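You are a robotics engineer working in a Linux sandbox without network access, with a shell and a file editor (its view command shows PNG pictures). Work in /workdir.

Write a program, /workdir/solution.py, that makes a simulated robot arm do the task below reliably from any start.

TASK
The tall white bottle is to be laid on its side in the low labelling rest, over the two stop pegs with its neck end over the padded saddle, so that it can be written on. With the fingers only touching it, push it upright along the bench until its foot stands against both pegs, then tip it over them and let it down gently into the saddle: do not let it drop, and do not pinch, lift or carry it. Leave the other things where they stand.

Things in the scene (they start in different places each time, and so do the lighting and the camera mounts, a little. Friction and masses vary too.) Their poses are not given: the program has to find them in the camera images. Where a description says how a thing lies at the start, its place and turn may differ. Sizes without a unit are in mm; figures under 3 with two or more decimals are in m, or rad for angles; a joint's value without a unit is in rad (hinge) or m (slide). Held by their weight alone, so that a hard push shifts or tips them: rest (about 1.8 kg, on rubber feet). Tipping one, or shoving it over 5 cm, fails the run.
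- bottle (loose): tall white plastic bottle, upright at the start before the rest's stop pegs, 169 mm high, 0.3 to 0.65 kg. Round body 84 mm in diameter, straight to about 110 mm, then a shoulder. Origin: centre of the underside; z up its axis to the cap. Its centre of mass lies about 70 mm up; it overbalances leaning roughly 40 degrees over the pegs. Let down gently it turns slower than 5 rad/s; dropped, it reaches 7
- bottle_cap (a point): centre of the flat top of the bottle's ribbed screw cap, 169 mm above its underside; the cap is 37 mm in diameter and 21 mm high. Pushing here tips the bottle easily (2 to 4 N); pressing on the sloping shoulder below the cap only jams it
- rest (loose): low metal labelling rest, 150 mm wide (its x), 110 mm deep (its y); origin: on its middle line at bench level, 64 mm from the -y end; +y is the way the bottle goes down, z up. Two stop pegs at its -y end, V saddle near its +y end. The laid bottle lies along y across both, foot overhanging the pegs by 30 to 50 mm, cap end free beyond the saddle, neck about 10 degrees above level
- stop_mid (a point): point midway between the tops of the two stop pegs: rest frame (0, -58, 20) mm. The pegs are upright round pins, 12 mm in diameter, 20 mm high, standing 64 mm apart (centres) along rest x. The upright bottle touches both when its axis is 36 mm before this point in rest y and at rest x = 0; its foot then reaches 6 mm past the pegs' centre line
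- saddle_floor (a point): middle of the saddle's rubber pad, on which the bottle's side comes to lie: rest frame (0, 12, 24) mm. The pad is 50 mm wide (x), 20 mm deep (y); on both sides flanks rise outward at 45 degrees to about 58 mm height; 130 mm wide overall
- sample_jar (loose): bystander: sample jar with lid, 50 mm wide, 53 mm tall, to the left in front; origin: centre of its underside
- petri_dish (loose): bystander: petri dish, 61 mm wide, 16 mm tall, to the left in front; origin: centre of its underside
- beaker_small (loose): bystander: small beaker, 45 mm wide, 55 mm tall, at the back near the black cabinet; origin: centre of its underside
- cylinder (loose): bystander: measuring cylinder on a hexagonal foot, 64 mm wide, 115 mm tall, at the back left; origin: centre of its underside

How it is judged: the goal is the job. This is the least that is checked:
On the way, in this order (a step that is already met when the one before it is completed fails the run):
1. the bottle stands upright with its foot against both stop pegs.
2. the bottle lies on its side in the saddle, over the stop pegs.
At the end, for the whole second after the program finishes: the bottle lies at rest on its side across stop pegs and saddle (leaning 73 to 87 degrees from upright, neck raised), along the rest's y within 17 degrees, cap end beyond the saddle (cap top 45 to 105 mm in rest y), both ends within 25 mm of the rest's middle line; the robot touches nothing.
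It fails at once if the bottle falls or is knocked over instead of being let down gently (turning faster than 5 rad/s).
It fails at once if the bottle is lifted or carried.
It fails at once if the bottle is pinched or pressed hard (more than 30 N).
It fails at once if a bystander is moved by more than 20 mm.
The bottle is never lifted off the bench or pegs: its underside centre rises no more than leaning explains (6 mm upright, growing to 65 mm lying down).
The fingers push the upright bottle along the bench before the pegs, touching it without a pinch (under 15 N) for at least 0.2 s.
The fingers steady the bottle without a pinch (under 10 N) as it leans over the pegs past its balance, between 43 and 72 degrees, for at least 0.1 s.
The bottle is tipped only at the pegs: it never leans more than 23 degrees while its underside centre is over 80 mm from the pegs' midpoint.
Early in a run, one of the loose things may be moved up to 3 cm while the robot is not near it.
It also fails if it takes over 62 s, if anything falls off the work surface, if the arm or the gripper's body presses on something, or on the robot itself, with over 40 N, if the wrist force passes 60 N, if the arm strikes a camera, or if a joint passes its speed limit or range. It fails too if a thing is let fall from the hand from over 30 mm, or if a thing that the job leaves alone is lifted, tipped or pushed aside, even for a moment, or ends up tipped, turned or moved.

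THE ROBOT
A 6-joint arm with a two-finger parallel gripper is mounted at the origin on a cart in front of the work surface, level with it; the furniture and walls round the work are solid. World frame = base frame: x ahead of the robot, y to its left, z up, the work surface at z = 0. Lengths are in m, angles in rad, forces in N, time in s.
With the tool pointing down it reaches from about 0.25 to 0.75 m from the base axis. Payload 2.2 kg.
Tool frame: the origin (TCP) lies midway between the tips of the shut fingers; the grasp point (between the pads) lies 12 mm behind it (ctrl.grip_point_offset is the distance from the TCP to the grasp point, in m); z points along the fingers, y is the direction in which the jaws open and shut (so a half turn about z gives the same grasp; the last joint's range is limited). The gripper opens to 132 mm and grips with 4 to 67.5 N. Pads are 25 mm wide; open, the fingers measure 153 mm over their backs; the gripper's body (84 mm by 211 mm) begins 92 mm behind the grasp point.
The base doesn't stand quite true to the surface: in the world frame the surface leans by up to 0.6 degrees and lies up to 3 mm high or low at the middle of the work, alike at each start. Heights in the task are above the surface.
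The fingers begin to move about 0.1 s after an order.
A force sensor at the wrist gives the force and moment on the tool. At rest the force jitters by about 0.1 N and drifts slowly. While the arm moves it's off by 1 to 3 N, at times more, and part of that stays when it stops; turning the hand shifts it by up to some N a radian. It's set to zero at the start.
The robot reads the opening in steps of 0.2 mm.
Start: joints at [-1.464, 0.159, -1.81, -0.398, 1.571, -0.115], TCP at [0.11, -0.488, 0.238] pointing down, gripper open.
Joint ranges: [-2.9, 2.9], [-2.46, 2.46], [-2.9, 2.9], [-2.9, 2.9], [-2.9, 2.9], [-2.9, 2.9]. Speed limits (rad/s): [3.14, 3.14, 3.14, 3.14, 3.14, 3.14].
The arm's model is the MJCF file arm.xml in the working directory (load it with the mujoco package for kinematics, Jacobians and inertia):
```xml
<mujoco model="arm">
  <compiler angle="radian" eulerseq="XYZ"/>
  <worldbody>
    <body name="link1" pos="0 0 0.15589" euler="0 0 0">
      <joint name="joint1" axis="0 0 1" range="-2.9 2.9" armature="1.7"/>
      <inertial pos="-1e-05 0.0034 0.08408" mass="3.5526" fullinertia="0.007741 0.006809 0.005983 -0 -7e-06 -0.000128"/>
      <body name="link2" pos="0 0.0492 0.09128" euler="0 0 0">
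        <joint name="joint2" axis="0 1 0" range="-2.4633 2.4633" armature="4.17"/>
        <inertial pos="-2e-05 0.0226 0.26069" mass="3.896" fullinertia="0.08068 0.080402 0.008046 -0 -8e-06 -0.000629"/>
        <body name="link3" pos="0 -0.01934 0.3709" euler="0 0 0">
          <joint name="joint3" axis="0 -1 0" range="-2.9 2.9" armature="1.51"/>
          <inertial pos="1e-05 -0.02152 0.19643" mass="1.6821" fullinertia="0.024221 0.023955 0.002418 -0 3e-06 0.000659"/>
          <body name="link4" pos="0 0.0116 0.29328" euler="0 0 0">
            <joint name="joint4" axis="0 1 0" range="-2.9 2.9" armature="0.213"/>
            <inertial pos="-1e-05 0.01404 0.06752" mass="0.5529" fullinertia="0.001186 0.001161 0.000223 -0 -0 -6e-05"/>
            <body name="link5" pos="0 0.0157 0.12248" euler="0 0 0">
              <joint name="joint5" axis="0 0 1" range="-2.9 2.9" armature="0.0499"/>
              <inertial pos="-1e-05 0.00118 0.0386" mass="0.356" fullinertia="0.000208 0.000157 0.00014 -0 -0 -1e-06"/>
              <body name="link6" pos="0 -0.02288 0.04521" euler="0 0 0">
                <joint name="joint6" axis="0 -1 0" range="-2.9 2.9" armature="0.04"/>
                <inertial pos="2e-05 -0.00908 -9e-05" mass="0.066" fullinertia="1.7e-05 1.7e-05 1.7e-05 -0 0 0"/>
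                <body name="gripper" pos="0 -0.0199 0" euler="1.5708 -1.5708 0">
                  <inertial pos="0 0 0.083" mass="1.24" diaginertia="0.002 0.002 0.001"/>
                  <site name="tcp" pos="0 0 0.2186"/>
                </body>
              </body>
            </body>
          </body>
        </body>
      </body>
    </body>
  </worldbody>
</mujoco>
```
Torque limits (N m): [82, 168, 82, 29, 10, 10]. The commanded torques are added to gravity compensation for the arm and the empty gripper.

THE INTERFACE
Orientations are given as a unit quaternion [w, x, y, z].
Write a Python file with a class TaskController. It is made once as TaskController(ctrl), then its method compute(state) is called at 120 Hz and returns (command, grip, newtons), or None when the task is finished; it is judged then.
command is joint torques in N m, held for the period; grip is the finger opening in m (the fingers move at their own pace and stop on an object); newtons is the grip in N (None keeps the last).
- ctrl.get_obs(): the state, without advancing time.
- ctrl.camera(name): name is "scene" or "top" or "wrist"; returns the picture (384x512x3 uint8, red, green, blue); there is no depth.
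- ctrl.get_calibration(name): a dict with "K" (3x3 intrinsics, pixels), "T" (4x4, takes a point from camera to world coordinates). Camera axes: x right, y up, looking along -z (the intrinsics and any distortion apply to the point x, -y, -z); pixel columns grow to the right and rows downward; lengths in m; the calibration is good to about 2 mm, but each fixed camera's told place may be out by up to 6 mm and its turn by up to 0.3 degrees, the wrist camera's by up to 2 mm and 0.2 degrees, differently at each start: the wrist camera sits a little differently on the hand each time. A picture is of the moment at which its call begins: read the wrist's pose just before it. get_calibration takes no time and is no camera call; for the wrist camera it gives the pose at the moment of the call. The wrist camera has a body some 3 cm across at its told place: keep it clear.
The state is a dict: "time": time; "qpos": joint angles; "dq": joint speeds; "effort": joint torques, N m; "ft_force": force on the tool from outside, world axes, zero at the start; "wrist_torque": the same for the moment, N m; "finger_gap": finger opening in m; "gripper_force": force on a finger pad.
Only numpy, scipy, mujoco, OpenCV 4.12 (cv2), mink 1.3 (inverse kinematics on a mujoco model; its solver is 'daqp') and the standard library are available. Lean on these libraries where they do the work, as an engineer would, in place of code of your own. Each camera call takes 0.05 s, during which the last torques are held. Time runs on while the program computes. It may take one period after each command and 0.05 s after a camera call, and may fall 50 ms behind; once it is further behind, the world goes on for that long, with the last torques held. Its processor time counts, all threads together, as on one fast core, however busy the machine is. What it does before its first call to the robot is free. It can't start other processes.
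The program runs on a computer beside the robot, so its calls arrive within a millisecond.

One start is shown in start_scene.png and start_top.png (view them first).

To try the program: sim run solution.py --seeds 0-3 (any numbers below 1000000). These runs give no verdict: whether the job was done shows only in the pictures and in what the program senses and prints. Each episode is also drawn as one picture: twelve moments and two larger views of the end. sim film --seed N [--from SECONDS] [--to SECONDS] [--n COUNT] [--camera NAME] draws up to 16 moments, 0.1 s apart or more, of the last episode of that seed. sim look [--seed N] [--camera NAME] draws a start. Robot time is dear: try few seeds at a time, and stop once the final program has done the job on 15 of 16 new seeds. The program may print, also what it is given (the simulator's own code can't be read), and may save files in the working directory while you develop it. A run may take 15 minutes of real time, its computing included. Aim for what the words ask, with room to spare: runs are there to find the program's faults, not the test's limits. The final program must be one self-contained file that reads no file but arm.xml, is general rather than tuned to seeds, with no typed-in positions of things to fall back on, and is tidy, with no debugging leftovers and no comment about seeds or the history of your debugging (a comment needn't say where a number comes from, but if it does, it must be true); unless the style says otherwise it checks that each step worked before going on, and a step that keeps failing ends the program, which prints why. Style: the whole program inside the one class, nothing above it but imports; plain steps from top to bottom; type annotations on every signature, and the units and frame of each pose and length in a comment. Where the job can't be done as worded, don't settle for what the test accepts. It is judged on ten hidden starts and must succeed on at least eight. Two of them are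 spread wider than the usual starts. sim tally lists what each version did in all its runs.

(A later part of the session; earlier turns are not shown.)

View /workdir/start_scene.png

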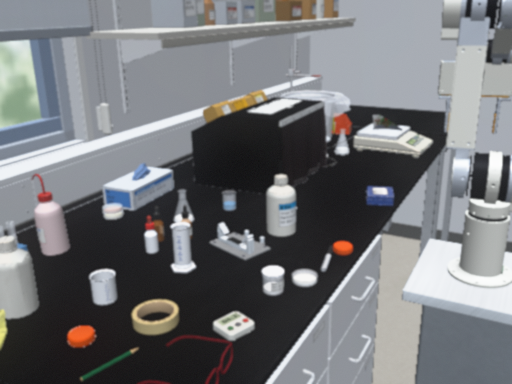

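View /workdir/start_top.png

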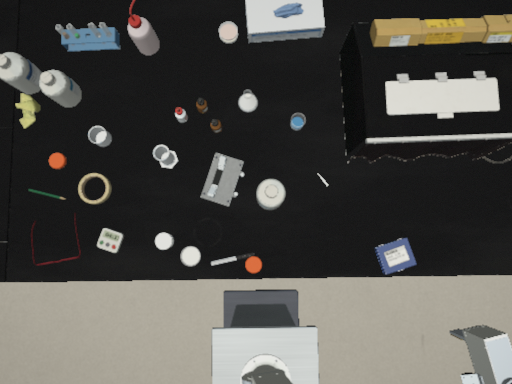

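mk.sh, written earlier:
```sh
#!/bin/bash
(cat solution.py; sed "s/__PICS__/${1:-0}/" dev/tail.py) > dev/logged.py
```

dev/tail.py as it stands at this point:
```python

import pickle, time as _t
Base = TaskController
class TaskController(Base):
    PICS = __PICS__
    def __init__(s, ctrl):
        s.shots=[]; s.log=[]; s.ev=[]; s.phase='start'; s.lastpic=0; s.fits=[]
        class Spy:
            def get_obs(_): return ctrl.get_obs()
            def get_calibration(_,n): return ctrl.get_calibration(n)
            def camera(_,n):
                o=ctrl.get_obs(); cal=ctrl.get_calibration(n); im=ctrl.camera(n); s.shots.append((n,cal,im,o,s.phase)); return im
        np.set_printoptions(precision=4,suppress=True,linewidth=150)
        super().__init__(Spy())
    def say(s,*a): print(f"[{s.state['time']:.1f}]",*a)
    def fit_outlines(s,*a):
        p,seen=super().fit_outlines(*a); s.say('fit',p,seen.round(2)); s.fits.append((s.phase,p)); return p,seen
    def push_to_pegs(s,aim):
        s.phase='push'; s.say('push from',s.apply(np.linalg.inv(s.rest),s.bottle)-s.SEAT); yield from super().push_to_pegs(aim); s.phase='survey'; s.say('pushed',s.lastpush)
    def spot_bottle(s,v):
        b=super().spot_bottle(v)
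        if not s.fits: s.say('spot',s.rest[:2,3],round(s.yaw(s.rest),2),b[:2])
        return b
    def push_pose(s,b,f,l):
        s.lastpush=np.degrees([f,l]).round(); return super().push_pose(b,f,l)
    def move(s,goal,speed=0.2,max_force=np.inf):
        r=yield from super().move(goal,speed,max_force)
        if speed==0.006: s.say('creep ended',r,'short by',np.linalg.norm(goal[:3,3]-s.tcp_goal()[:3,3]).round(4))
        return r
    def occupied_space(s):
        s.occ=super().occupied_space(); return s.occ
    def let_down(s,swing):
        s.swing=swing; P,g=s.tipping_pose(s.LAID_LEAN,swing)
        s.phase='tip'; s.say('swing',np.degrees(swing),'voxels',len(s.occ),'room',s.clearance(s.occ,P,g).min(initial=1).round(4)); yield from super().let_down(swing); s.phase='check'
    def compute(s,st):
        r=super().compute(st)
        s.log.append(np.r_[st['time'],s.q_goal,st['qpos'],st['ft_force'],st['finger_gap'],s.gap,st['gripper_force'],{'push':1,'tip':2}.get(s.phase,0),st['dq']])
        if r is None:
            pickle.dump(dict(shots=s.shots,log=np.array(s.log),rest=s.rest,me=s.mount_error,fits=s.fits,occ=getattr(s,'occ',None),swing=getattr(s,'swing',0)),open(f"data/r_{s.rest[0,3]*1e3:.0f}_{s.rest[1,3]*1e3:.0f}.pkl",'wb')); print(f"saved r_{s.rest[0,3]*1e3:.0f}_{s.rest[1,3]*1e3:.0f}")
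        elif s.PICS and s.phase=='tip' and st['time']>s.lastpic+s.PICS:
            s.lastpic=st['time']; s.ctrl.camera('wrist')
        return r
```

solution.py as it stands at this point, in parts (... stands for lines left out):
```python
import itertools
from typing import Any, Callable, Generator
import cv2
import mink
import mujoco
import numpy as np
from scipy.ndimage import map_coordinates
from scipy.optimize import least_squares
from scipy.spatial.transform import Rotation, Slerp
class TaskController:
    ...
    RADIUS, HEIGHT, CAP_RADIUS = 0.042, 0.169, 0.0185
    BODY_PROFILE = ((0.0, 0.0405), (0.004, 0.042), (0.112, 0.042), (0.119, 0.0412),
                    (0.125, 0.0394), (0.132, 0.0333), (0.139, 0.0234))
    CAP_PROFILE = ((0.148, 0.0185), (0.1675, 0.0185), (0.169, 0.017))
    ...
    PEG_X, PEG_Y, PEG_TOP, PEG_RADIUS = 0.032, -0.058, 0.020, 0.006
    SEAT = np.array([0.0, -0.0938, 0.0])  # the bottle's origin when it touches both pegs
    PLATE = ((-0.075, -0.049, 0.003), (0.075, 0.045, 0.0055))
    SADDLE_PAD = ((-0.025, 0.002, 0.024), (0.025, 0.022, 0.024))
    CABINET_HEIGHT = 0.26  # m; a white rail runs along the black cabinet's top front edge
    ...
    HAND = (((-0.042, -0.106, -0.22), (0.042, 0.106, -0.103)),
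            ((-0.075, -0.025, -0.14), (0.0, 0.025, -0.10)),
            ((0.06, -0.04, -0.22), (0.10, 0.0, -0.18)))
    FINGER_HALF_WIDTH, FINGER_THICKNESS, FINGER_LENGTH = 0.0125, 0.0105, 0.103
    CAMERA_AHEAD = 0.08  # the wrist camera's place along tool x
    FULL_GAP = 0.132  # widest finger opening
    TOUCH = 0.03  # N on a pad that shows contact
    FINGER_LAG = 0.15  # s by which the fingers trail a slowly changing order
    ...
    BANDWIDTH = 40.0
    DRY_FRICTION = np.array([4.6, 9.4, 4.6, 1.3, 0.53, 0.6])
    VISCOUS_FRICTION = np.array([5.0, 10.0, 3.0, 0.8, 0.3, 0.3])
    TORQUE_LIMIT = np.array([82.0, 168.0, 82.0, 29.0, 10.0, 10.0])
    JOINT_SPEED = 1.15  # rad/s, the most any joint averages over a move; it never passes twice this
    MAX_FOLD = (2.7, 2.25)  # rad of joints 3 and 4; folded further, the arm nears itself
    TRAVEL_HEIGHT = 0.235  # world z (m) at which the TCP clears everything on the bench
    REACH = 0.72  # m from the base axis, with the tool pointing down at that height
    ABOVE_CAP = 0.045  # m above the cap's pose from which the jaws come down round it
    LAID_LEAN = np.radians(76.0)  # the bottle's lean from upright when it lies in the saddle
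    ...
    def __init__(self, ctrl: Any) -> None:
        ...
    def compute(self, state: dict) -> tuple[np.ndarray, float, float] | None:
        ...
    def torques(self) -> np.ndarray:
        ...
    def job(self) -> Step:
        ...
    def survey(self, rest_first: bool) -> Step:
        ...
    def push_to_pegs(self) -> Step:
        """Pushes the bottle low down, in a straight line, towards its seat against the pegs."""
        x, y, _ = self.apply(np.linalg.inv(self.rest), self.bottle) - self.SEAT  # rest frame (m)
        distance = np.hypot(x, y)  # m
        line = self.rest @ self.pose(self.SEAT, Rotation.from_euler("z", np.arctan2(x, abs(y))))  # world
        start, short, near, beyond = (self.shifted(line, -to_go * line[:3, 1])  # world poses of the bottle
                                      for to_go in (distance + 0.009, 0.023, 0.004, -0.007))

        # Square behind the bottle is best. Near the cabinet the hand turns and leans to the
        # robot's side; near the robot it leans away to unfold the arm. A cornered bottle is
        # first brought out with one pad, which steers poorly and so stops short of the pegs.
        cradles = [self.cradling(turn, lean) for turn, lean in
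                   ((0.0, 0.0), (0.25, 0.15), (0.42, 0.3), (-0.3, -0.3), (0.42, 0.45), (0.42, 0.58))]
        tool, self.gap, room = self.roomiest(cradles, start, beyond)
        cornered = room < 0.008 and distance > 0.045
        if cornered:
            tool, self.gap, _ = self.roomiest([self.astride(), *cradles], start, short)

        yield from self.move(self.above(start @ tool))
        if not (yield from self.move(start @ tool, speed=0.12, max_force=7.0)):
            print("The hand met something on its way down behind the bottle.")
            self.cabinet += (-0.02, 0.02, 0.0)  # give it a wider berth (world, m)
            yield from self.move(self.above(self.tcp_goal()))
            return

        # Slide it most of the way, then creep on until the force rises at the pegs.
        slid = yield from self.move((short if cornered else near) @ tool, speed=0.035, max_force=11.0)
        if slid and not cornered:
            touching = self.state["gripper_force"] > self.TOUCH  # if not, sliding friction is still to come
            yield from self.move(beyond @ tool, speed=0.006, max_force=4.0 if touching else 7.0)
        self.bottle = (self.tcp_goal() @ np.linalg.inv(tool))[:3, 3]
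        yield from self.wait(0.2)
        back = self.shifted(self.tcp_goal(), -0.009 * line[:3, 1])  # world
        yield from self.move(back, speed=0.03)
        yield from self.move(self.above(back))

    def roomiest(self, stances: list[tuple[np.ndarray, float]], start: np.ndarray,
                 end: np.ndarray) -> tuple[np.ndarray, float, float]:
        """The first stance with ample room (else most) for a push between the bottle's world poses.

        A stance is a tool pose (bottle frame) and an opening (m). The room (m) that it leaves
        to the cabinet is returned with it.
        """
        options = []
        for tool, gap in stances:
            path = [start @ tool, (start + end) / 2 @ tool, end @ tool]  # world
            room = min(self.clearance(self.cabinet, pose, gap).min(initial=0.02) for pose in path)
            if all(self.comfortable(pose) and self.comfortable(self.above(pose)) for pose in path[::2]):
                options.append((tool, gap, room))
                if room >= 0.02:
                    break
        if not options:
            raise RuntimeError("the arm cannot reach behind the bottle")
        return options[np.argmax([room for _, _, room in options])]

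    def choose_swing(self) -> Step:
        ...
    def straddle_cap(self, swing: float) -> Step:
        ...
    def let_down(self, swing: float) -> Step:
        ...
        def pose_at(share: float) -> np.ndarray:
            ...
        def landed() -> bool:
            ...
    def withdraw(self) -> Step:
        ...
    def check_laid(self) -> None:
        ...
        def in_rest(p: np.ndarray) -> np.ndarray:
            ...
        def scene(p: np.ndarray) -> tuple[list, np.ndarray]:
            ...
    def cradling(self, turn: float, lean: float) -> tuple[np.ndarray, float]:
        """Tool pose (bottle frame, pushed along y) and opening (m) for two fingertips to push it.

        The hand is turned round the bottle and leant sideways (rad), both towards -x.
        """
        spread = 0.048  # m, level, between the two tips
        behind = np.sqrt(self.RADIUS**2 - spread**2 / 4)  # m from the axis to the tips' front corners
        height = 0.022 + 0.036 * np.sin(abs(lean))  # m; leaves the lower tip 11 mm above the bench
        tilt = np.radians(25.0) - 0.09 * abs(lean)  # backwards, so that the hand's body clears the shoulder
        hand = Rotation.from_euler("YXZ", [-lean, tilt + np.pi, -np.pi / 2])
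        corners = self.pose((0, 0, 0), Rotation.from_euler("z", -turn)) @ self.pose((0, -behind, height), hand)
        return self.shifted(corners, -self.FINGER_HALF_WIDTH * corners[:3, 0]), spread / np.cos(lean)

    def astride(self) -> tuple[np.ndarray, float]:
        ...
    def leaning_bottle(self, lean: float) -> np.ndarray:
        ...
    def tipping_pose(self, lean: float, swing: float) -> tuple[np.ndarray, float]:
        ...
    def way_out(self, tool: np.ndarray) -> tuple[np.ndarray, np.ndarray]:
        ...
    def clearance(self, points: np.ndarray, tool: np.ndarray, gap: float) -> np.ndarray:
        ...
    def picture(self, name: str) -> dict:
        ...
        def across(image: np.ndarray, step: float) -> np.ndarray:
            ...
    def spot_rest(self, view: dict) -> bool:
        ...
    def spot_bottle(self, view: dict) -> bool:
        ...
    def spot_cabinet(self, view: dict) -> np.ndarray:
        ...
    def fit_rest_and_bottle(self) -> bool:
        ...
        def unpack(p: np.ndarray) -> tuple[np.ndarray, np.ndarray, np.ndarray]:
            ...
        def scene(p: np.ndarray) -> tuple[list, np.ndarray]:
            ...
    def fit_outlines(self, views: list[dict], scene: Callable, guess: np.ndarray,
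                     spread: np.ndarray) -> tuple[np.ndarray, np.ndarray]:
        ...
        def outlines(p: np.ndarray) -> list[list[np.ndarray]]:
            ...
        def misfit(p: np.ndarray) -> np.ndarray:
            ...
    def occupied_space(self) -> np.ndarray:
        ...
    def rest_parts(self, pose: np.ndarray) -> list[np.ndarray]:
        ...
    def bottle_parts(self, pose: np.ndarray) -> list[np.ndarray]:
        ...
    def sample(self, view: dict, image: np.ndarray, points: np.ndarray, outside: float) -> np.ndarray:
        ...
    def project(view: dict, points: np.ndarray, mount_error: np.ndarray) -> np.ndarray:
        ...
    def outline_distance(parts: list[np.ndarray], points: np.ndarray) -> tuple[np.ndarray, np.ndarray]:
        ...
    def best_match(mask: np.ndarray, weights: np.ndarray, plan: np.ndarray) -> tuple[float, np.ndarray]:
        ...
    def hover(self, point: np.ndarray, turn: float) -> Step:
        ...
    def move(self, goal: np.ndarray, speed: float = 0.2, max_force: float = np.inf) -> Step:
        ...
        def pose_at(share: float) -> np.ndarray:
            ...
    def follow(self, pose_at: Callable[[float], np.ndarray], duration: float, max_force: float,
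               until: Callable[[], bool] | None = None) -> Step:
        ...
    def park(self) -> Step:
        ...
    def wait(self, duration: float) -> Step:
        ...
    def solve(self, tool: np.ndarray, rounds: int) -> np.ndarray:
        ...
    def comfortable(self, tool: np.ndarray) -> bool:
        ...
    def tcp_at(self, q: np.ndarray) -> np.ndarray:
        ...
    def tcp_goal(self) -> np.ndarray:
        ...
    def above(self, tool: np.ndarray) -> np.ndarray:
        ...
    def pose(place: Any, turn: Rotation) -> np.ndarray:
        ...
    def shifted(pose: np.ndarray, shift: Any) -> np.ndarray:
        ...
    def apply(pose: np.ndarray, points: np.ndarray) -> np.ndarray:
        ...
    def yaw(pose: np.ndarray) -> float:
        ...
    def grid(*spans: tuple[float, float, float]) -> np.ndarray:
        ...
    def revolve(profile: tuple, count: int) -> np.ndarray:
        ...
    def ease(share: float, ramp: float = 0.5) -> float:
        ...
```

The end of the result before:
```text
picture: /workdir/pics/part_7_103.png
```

```bash
cd /workdir; python - <<'E'
t=open('dev/tail.py').read()
i=t.index("    def spot_bottle");j=t.index("    def roomiest")
t=t[:i]+t[j:]
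open('dev/tail.py','w').write(t)
E
dev/mk.sh 0; sed -i "s/^    def choose_swing_unused//" dev/logged.py; cat >> dev/logged.py <<'E'
    def survey(s,rest_first):
        if not rest_first: raise RuntimeError('probe ends after the first push')
        yield from super().survey(rest_first)
E
sim run dev/logged.py --seeds 100; python dev/ana.py $(ls -t data | head -1 | sed 's/.pkl//')
```

View /workdir/m.png

View /workdir/pics/part_7_103.png

```text
seed 100: ran (16.35 s, 0.32 s of it while the program computed)
  peaks (forces smoothed over 0.04 s; joint_speed as a share of its limit): {'wrist_N': 11.2, 'joint_speed': 0.42}
  printed:
    [6.4] fit [ 0.6457  0.1618  0.0011  0.0003  0.0003 -0.3777  0.0189 -0.1763 -0.      0.0003] [1.02 1.12 0.92 1.18 1.22 1.08]
    [6.4] push from [ 0.0189 -0.0825  0.    ]
    [15.1] pushed ('gap', np.float64(0.048), 'room', np.float64(0.02))
    Stopped at 15.1 s: probe ends after the first push
    saved r_646_162
seed 100 drawn, picture: /workdir/pics/film_20_100.png
1 run
```

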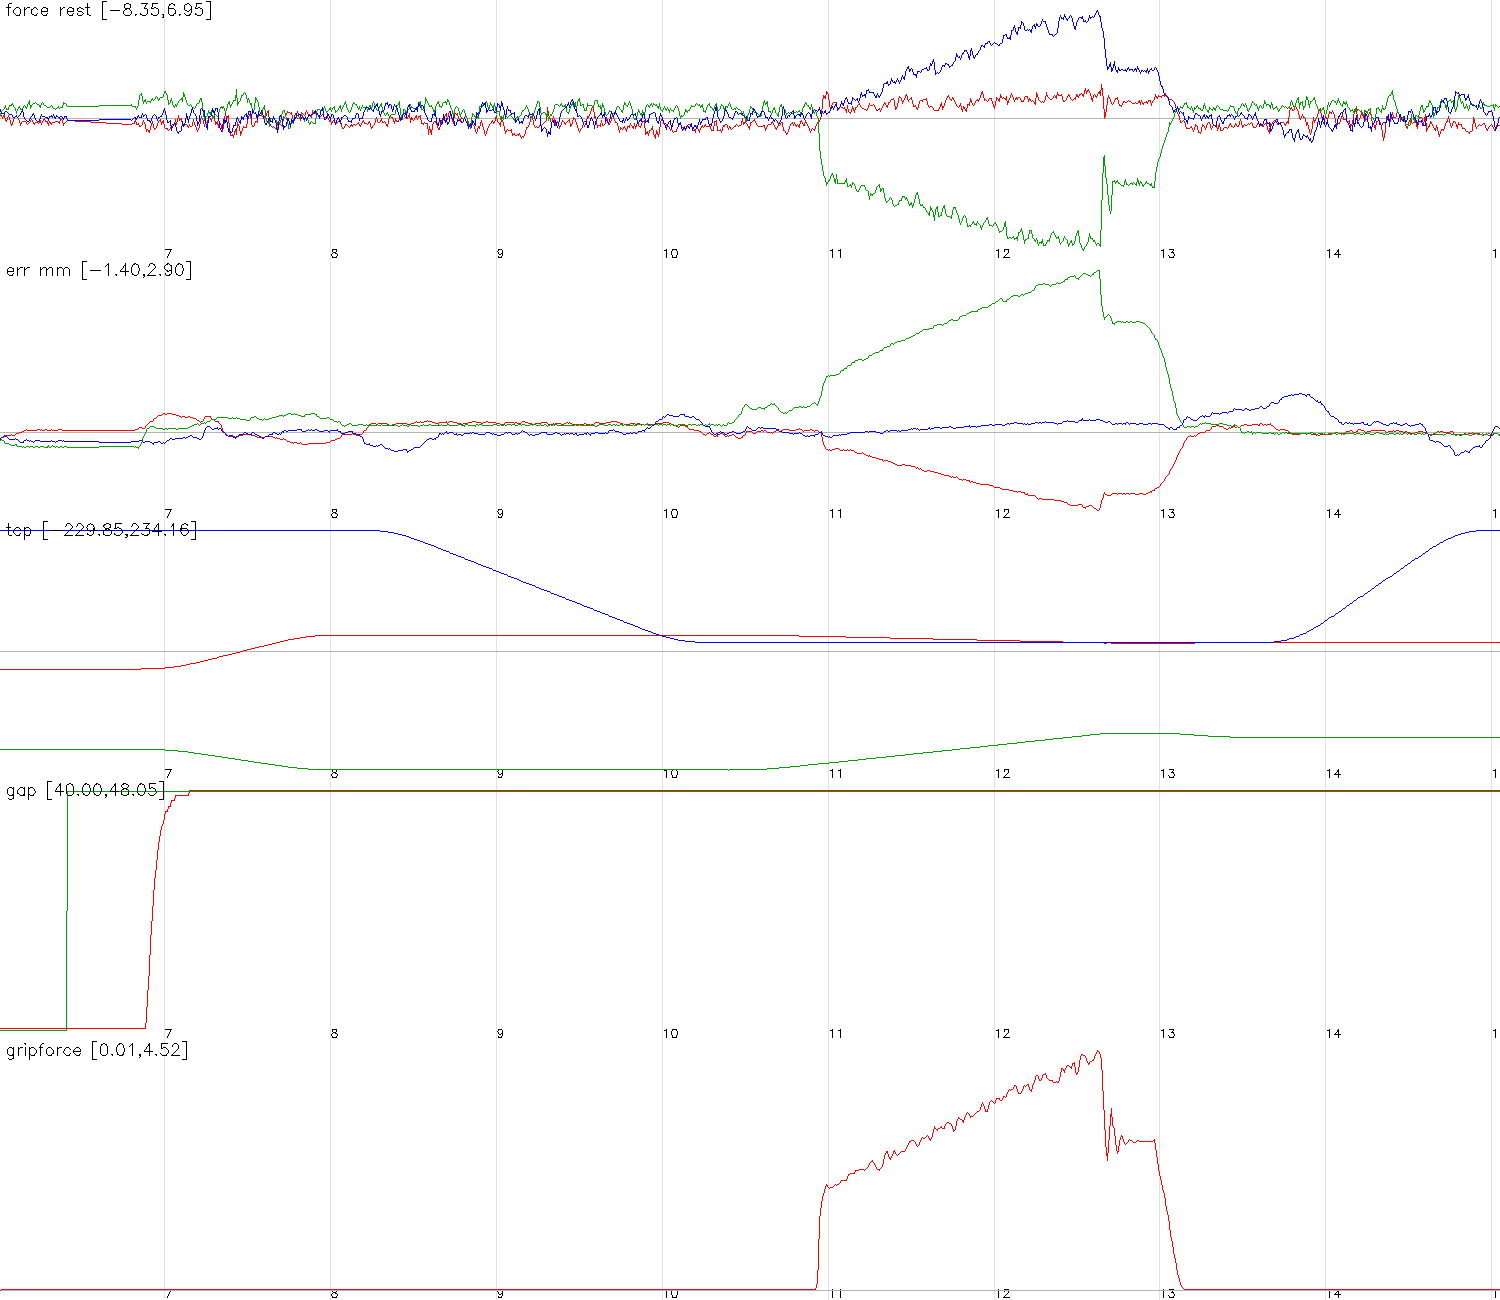

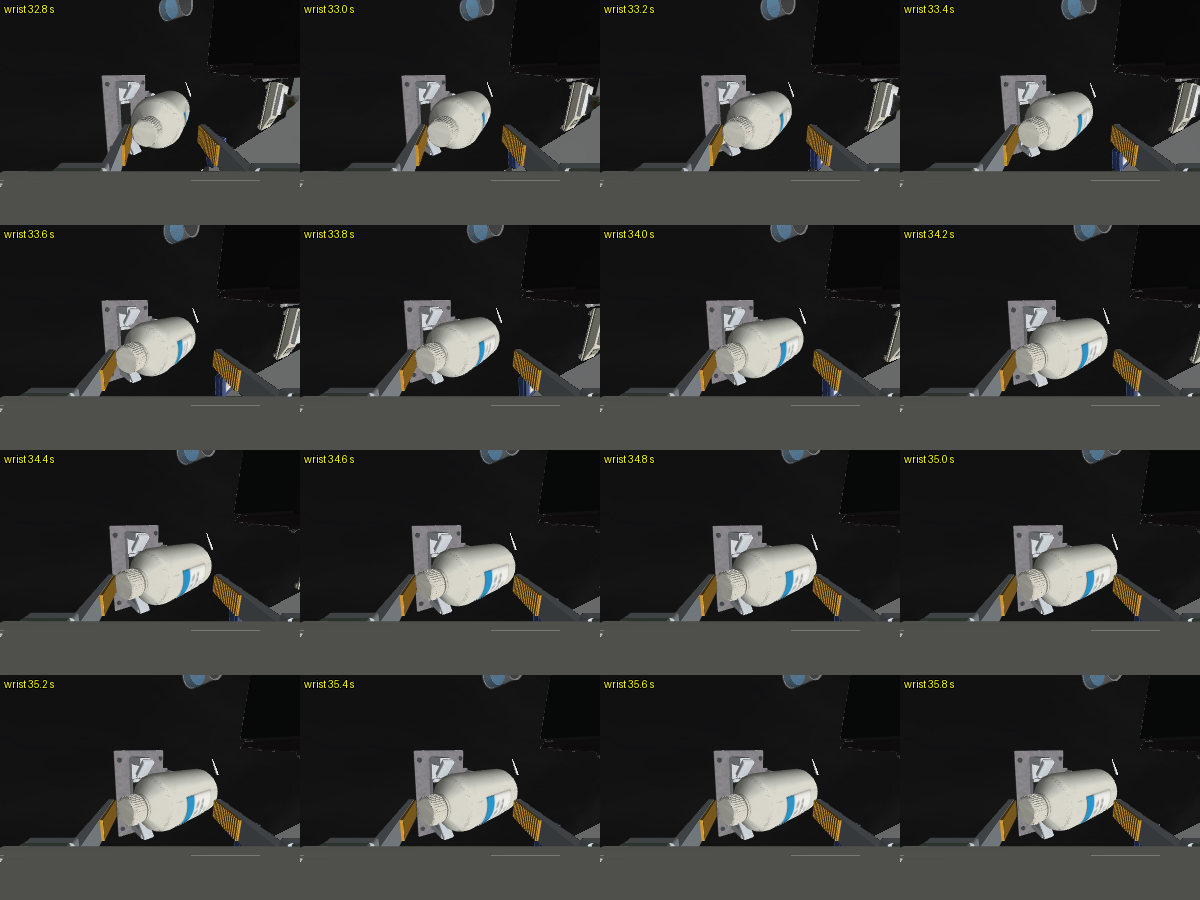

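```bash
cd /workdir; python - <<'E'
s=open('solution.py').read()
a='''        line = self.rest @ self.pose(self.SEAT, Rotation.from_euler("z", np.arctan2(x, abs(y))))  # world
'''
b='''        heading = self.yaw(self.rest) + np.arctan2(x, abs(y))  # rad from world y
        climb = 0.016  # rad; more than the bench leans, so the fingers do not drag the bottle down onto it
        seat = self.apply(self.rest, self.SEAT + (0.0, 0.0, 0.001))  # world (m)
        line = self.pose(seat, Rotation.from_euler("ZX", [heading, climb]))  # world; y runs along the push
'''
assert a in s; s=s.replace(a,b)
s=s.replace("leaves the lower tip 11 mm above the bench","leaves the lower tip about 1 cm above the bench")
open('solution.py','w').write(s)
E
dev/mk.sh 0; cat >> dev/logged.py <<'E'
    def choose_swing(s):
        raise RuntimeError('probe ends after the push')
        yield
E
sim run dev/logged.py --seeds 100; python dev/ana.py $(ls -t data | head -1 | sed 's/.pkl//')
```

View /workdir/m.png

```text
seed 100: ran (23.43 s, 0.66 s of it while the program computed)
  peaks (forces smoothed over 0.04 s; joint_speed as a share of its limit): {'wrist_N': 7.99, 'joint_speed': 0.42}
  printed:
    [6.4] fit [ 0.6457  0.1618  0.0011  0.0003  0.0003 -0.3777  0.0189 -0.1763 -0.      0.0003] [1.02 1.12 0.92 1.18 1.22 1.08]
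    [6.4] push from [ 0.0189 -0.0825  0.    ]
    [15.2] creep ended False short by 0.0007
    [17.6] pushed ('gap', np.float64(0.048), 'room', np.float64(0.02))
    [21.7] fit [ 0.6453  0.162   0.0001 -0.0003  0.0026 -0.3778 -0.     -0.0947 -0.0002  0.    ] [1.09 0.88 0.81 0.88 0.92 0.92]
    Pushed: gaps to the pegs 0.7 and 0.7 mm.
    Stopped at 21.7 s: probe ends after the push
    saved r_645_162
seed 100 drawn, picture: /workdir/pics/film_21_100.png
1 run
```

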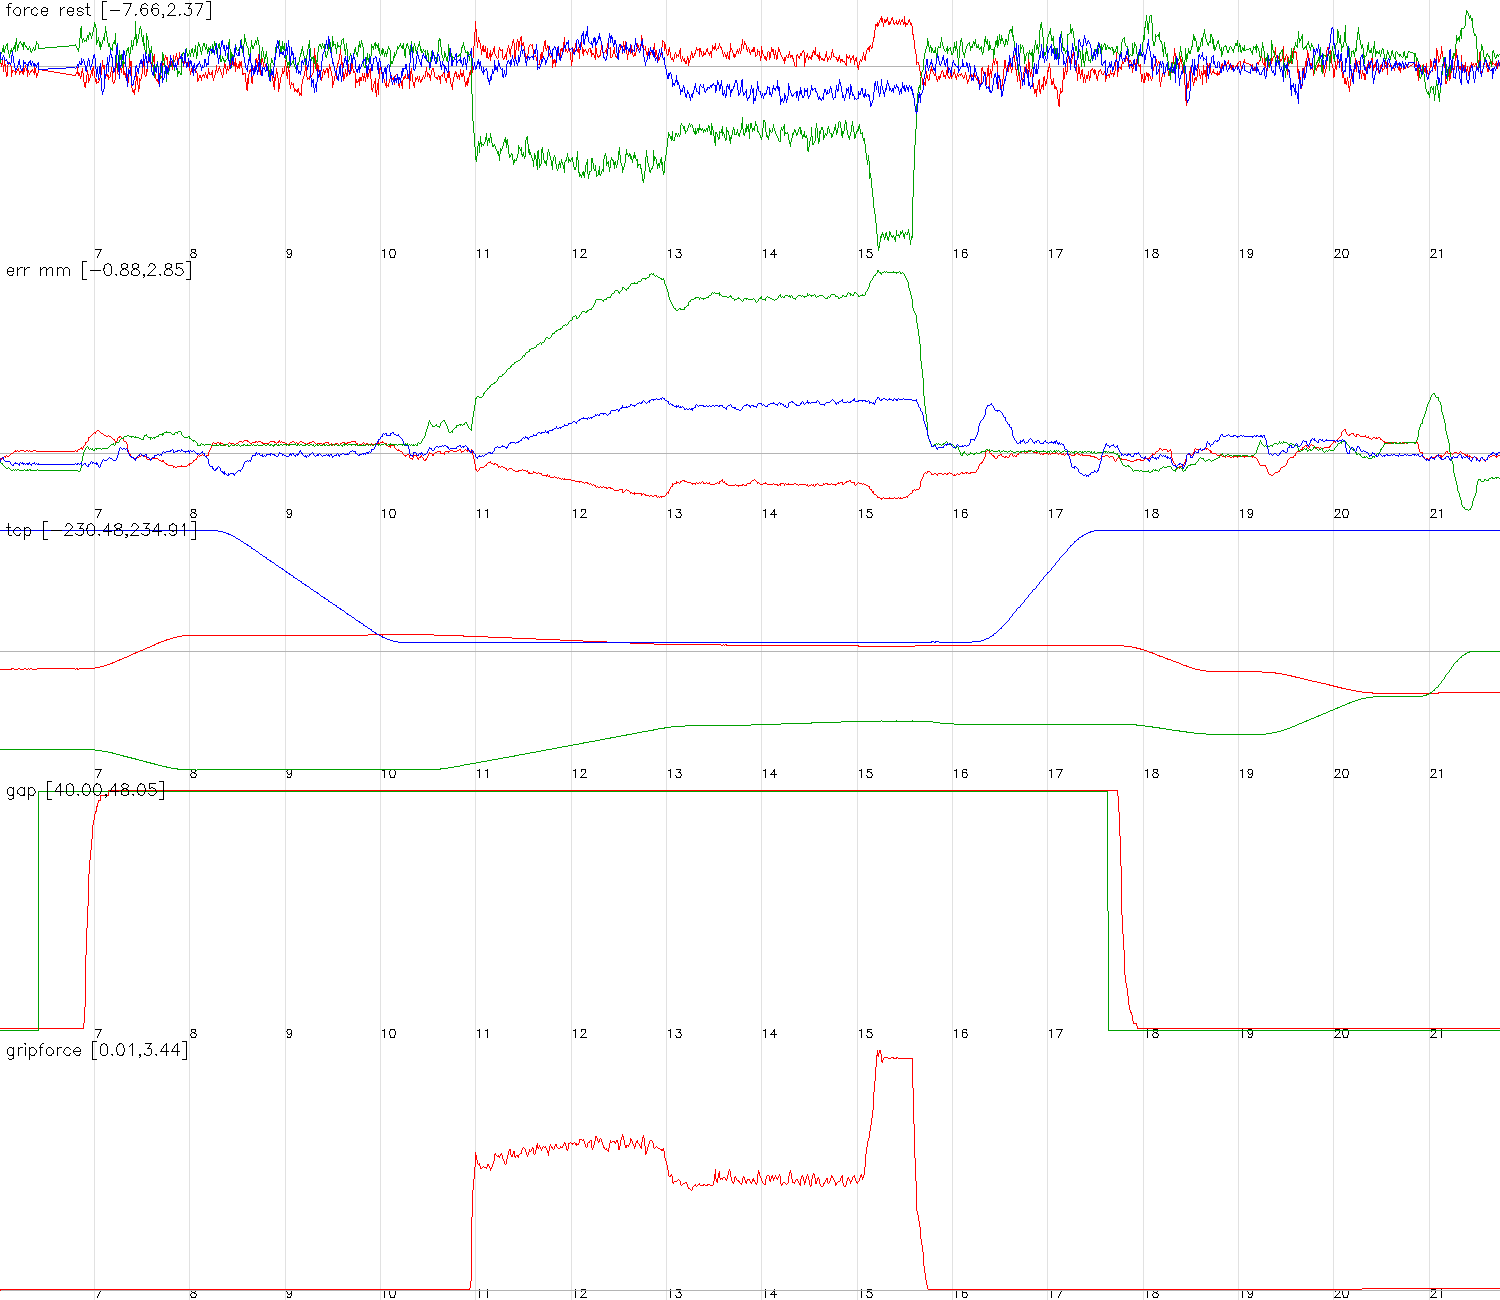

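```bash
cd /workdir; sed -i 's/0.023, 0.004, -0.007))/0.023, 0.003, -0.011))/' solution.py; grep -n "0.023, 0.003" solution.py; md5sum solution.py; sim run solution.py --seeds 200-203 | grep -v "printed\|drawn"; sim run solution.py --seeds 204-207 | grep -v "printed\|drawn"
```

```text
190:                                      for to_go in (distance + 0.009, 0.023, 0.003, -0.011))
adb107f7fa94b5e6d1844bc84716b777  solution.py
seed 200: ran (40.93 s, 0.71 s of it while the program computed)
  peaks (forces smoothed over 0.04 s; joint_speed as a share of its limit): {'wrist_N': 5.65, 'joint_speed': 0.43}
    Pushed: gaps to the pegs -1.2 and -0.7 mm.
    Tipped: the front finger bore the cap for 100% of the let-down.
    Done: the bottle lies in the saddle, lean 77.4 deg, cap at rest y 62 mm, foot -0 and cap -1 mm off the middle line.
seed 201: ran (41.5 s, 0.62 s of it while the program computed)
  peaks (forces smoothed over 0.04 s; joint_speed as a share of its limit): {'wrist_N': 7.06, 'joint_speed': 0.43}
    Pushed: gaps to the pegs -1.7 and -0.7 mm.
    Tipped: the front finger bore the cap for 100% of the let-down.
    Done: the bottle lies in the saddle, lean 76.1 deg, cap at rest y 63 mm, foot -0 and cap 2 mm off the middle line.
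seed 202: ran (40.42 s, 0.68 s of it while the program computed)
  peaks (forces smoothed over 0.04 s; joint_speed as a share of its limit): {'wrist_N': 6.05, 'joint_speed': 0.44}
    Pushed: gaps to the pegs 0.0 and 0.8 mm.
    Tipped: the front finger bore the cap for 100% of the let-down.
    Done: the bottle lies in the saddle, lean 76.3 deg, cap at rest y 62 mm, foot 1 and cap -2 mm off the middle line.
seed 203: ran (39.55 s, 0.67 s of it while the program computed)
  peaks (forces smoothed over 0.04 s; joint_speed as a share of its limit): {'wrist_N': 6.36, 'joint_speed': 0.44}
    Pushed: gaps to the pegs -0.3 and 1.2 mm.
    Tipped: the front finger bore the cap for 100% of the let-down.
    Done: the bottle lies in the saddle, lean 77.2 deg, cap at rest y 60 mm, foot 0 and cap -2 mm off the middle line.
4 run
seed 204: ran (41.27 s, 0.68 s of it while the program computed)
  peaks (forces smoothed over 0.04 s; joint_speed as a share of its limit): {'wrist_N': 5.66, 'joint_speed': 0.44}
    /workdir/solution.py:414: RuntimeWarning: invalid value encountered in divide
      inward = gradient[rows, columns] / slope[rows, columns, None]
    Pushed: gaps to the pegs 0.1 and 0.0 mm.
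    Tipped: the front finger bore the cap for 100% of the let-down.
    Done: the bottle lies in the saddle, lean 77.1 deg, cap at rest y 62 mm, foot 0 and cap -0 mm off the middle line.
seed 205: ran (41.62 s, 0.63 s of it while the program computed)
  peaks (forces smoothed over 0.04 s; joint_speed as a share of its limit): {'wrist_N': 5.72, 'joint_speed': 0.43}
    Pushed: gaps to the pegs 0.8 and 0.4 mm.
    Tipped: the front finger bore the cap for 100% of the let-down.
    Done: the bottle lies in the saddle, lean 74.9 deg, cap at rest y 60 mm, foot -1 and cap 3 mm off the middle line.
seed 206: ran (41.54 s, 0.6 s of it while the program computed)
  peaks (forces smoothed over 0.04 s; joint_speed as a share of its limit): {'wrist_N': 6.19, 'joint_speed': 0.46}
    /workdir/solution.py:414: RuntimeWarning: invalid value encountered in divide
      inward = gradient[rows, columns] / slope[rows, columns, None]
    Pushed: gaps to the pegs 0.8 and 2.0 mm.
    Tipped: the front finger bore the cap for 100% of the let-down.
    Done: the bottle lies in the saddle, lean 76.6 deg, cap at rest y 63 mm, foot 1 and cap -3 mm off the middle line.
seed 207: ran (40.25 s, 0.54 s of it while the program computed)
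  peaks (forces smoothed over 0.04 s; joint_speed as a share of its limit): {'wrist_N': 6.11, 'joint_speed': 0.43}
    Pushed: gaps to the pegs -0.6 and 0.7 mm.
    Tipped: the front finger bore the cap for 100% of the let-down.
    Done: the bottle lies in the saddle, lean 76.2 deg, cap at rest y 62 mm, foot -0 and cap -2 mm off the middle line.
4 run
```

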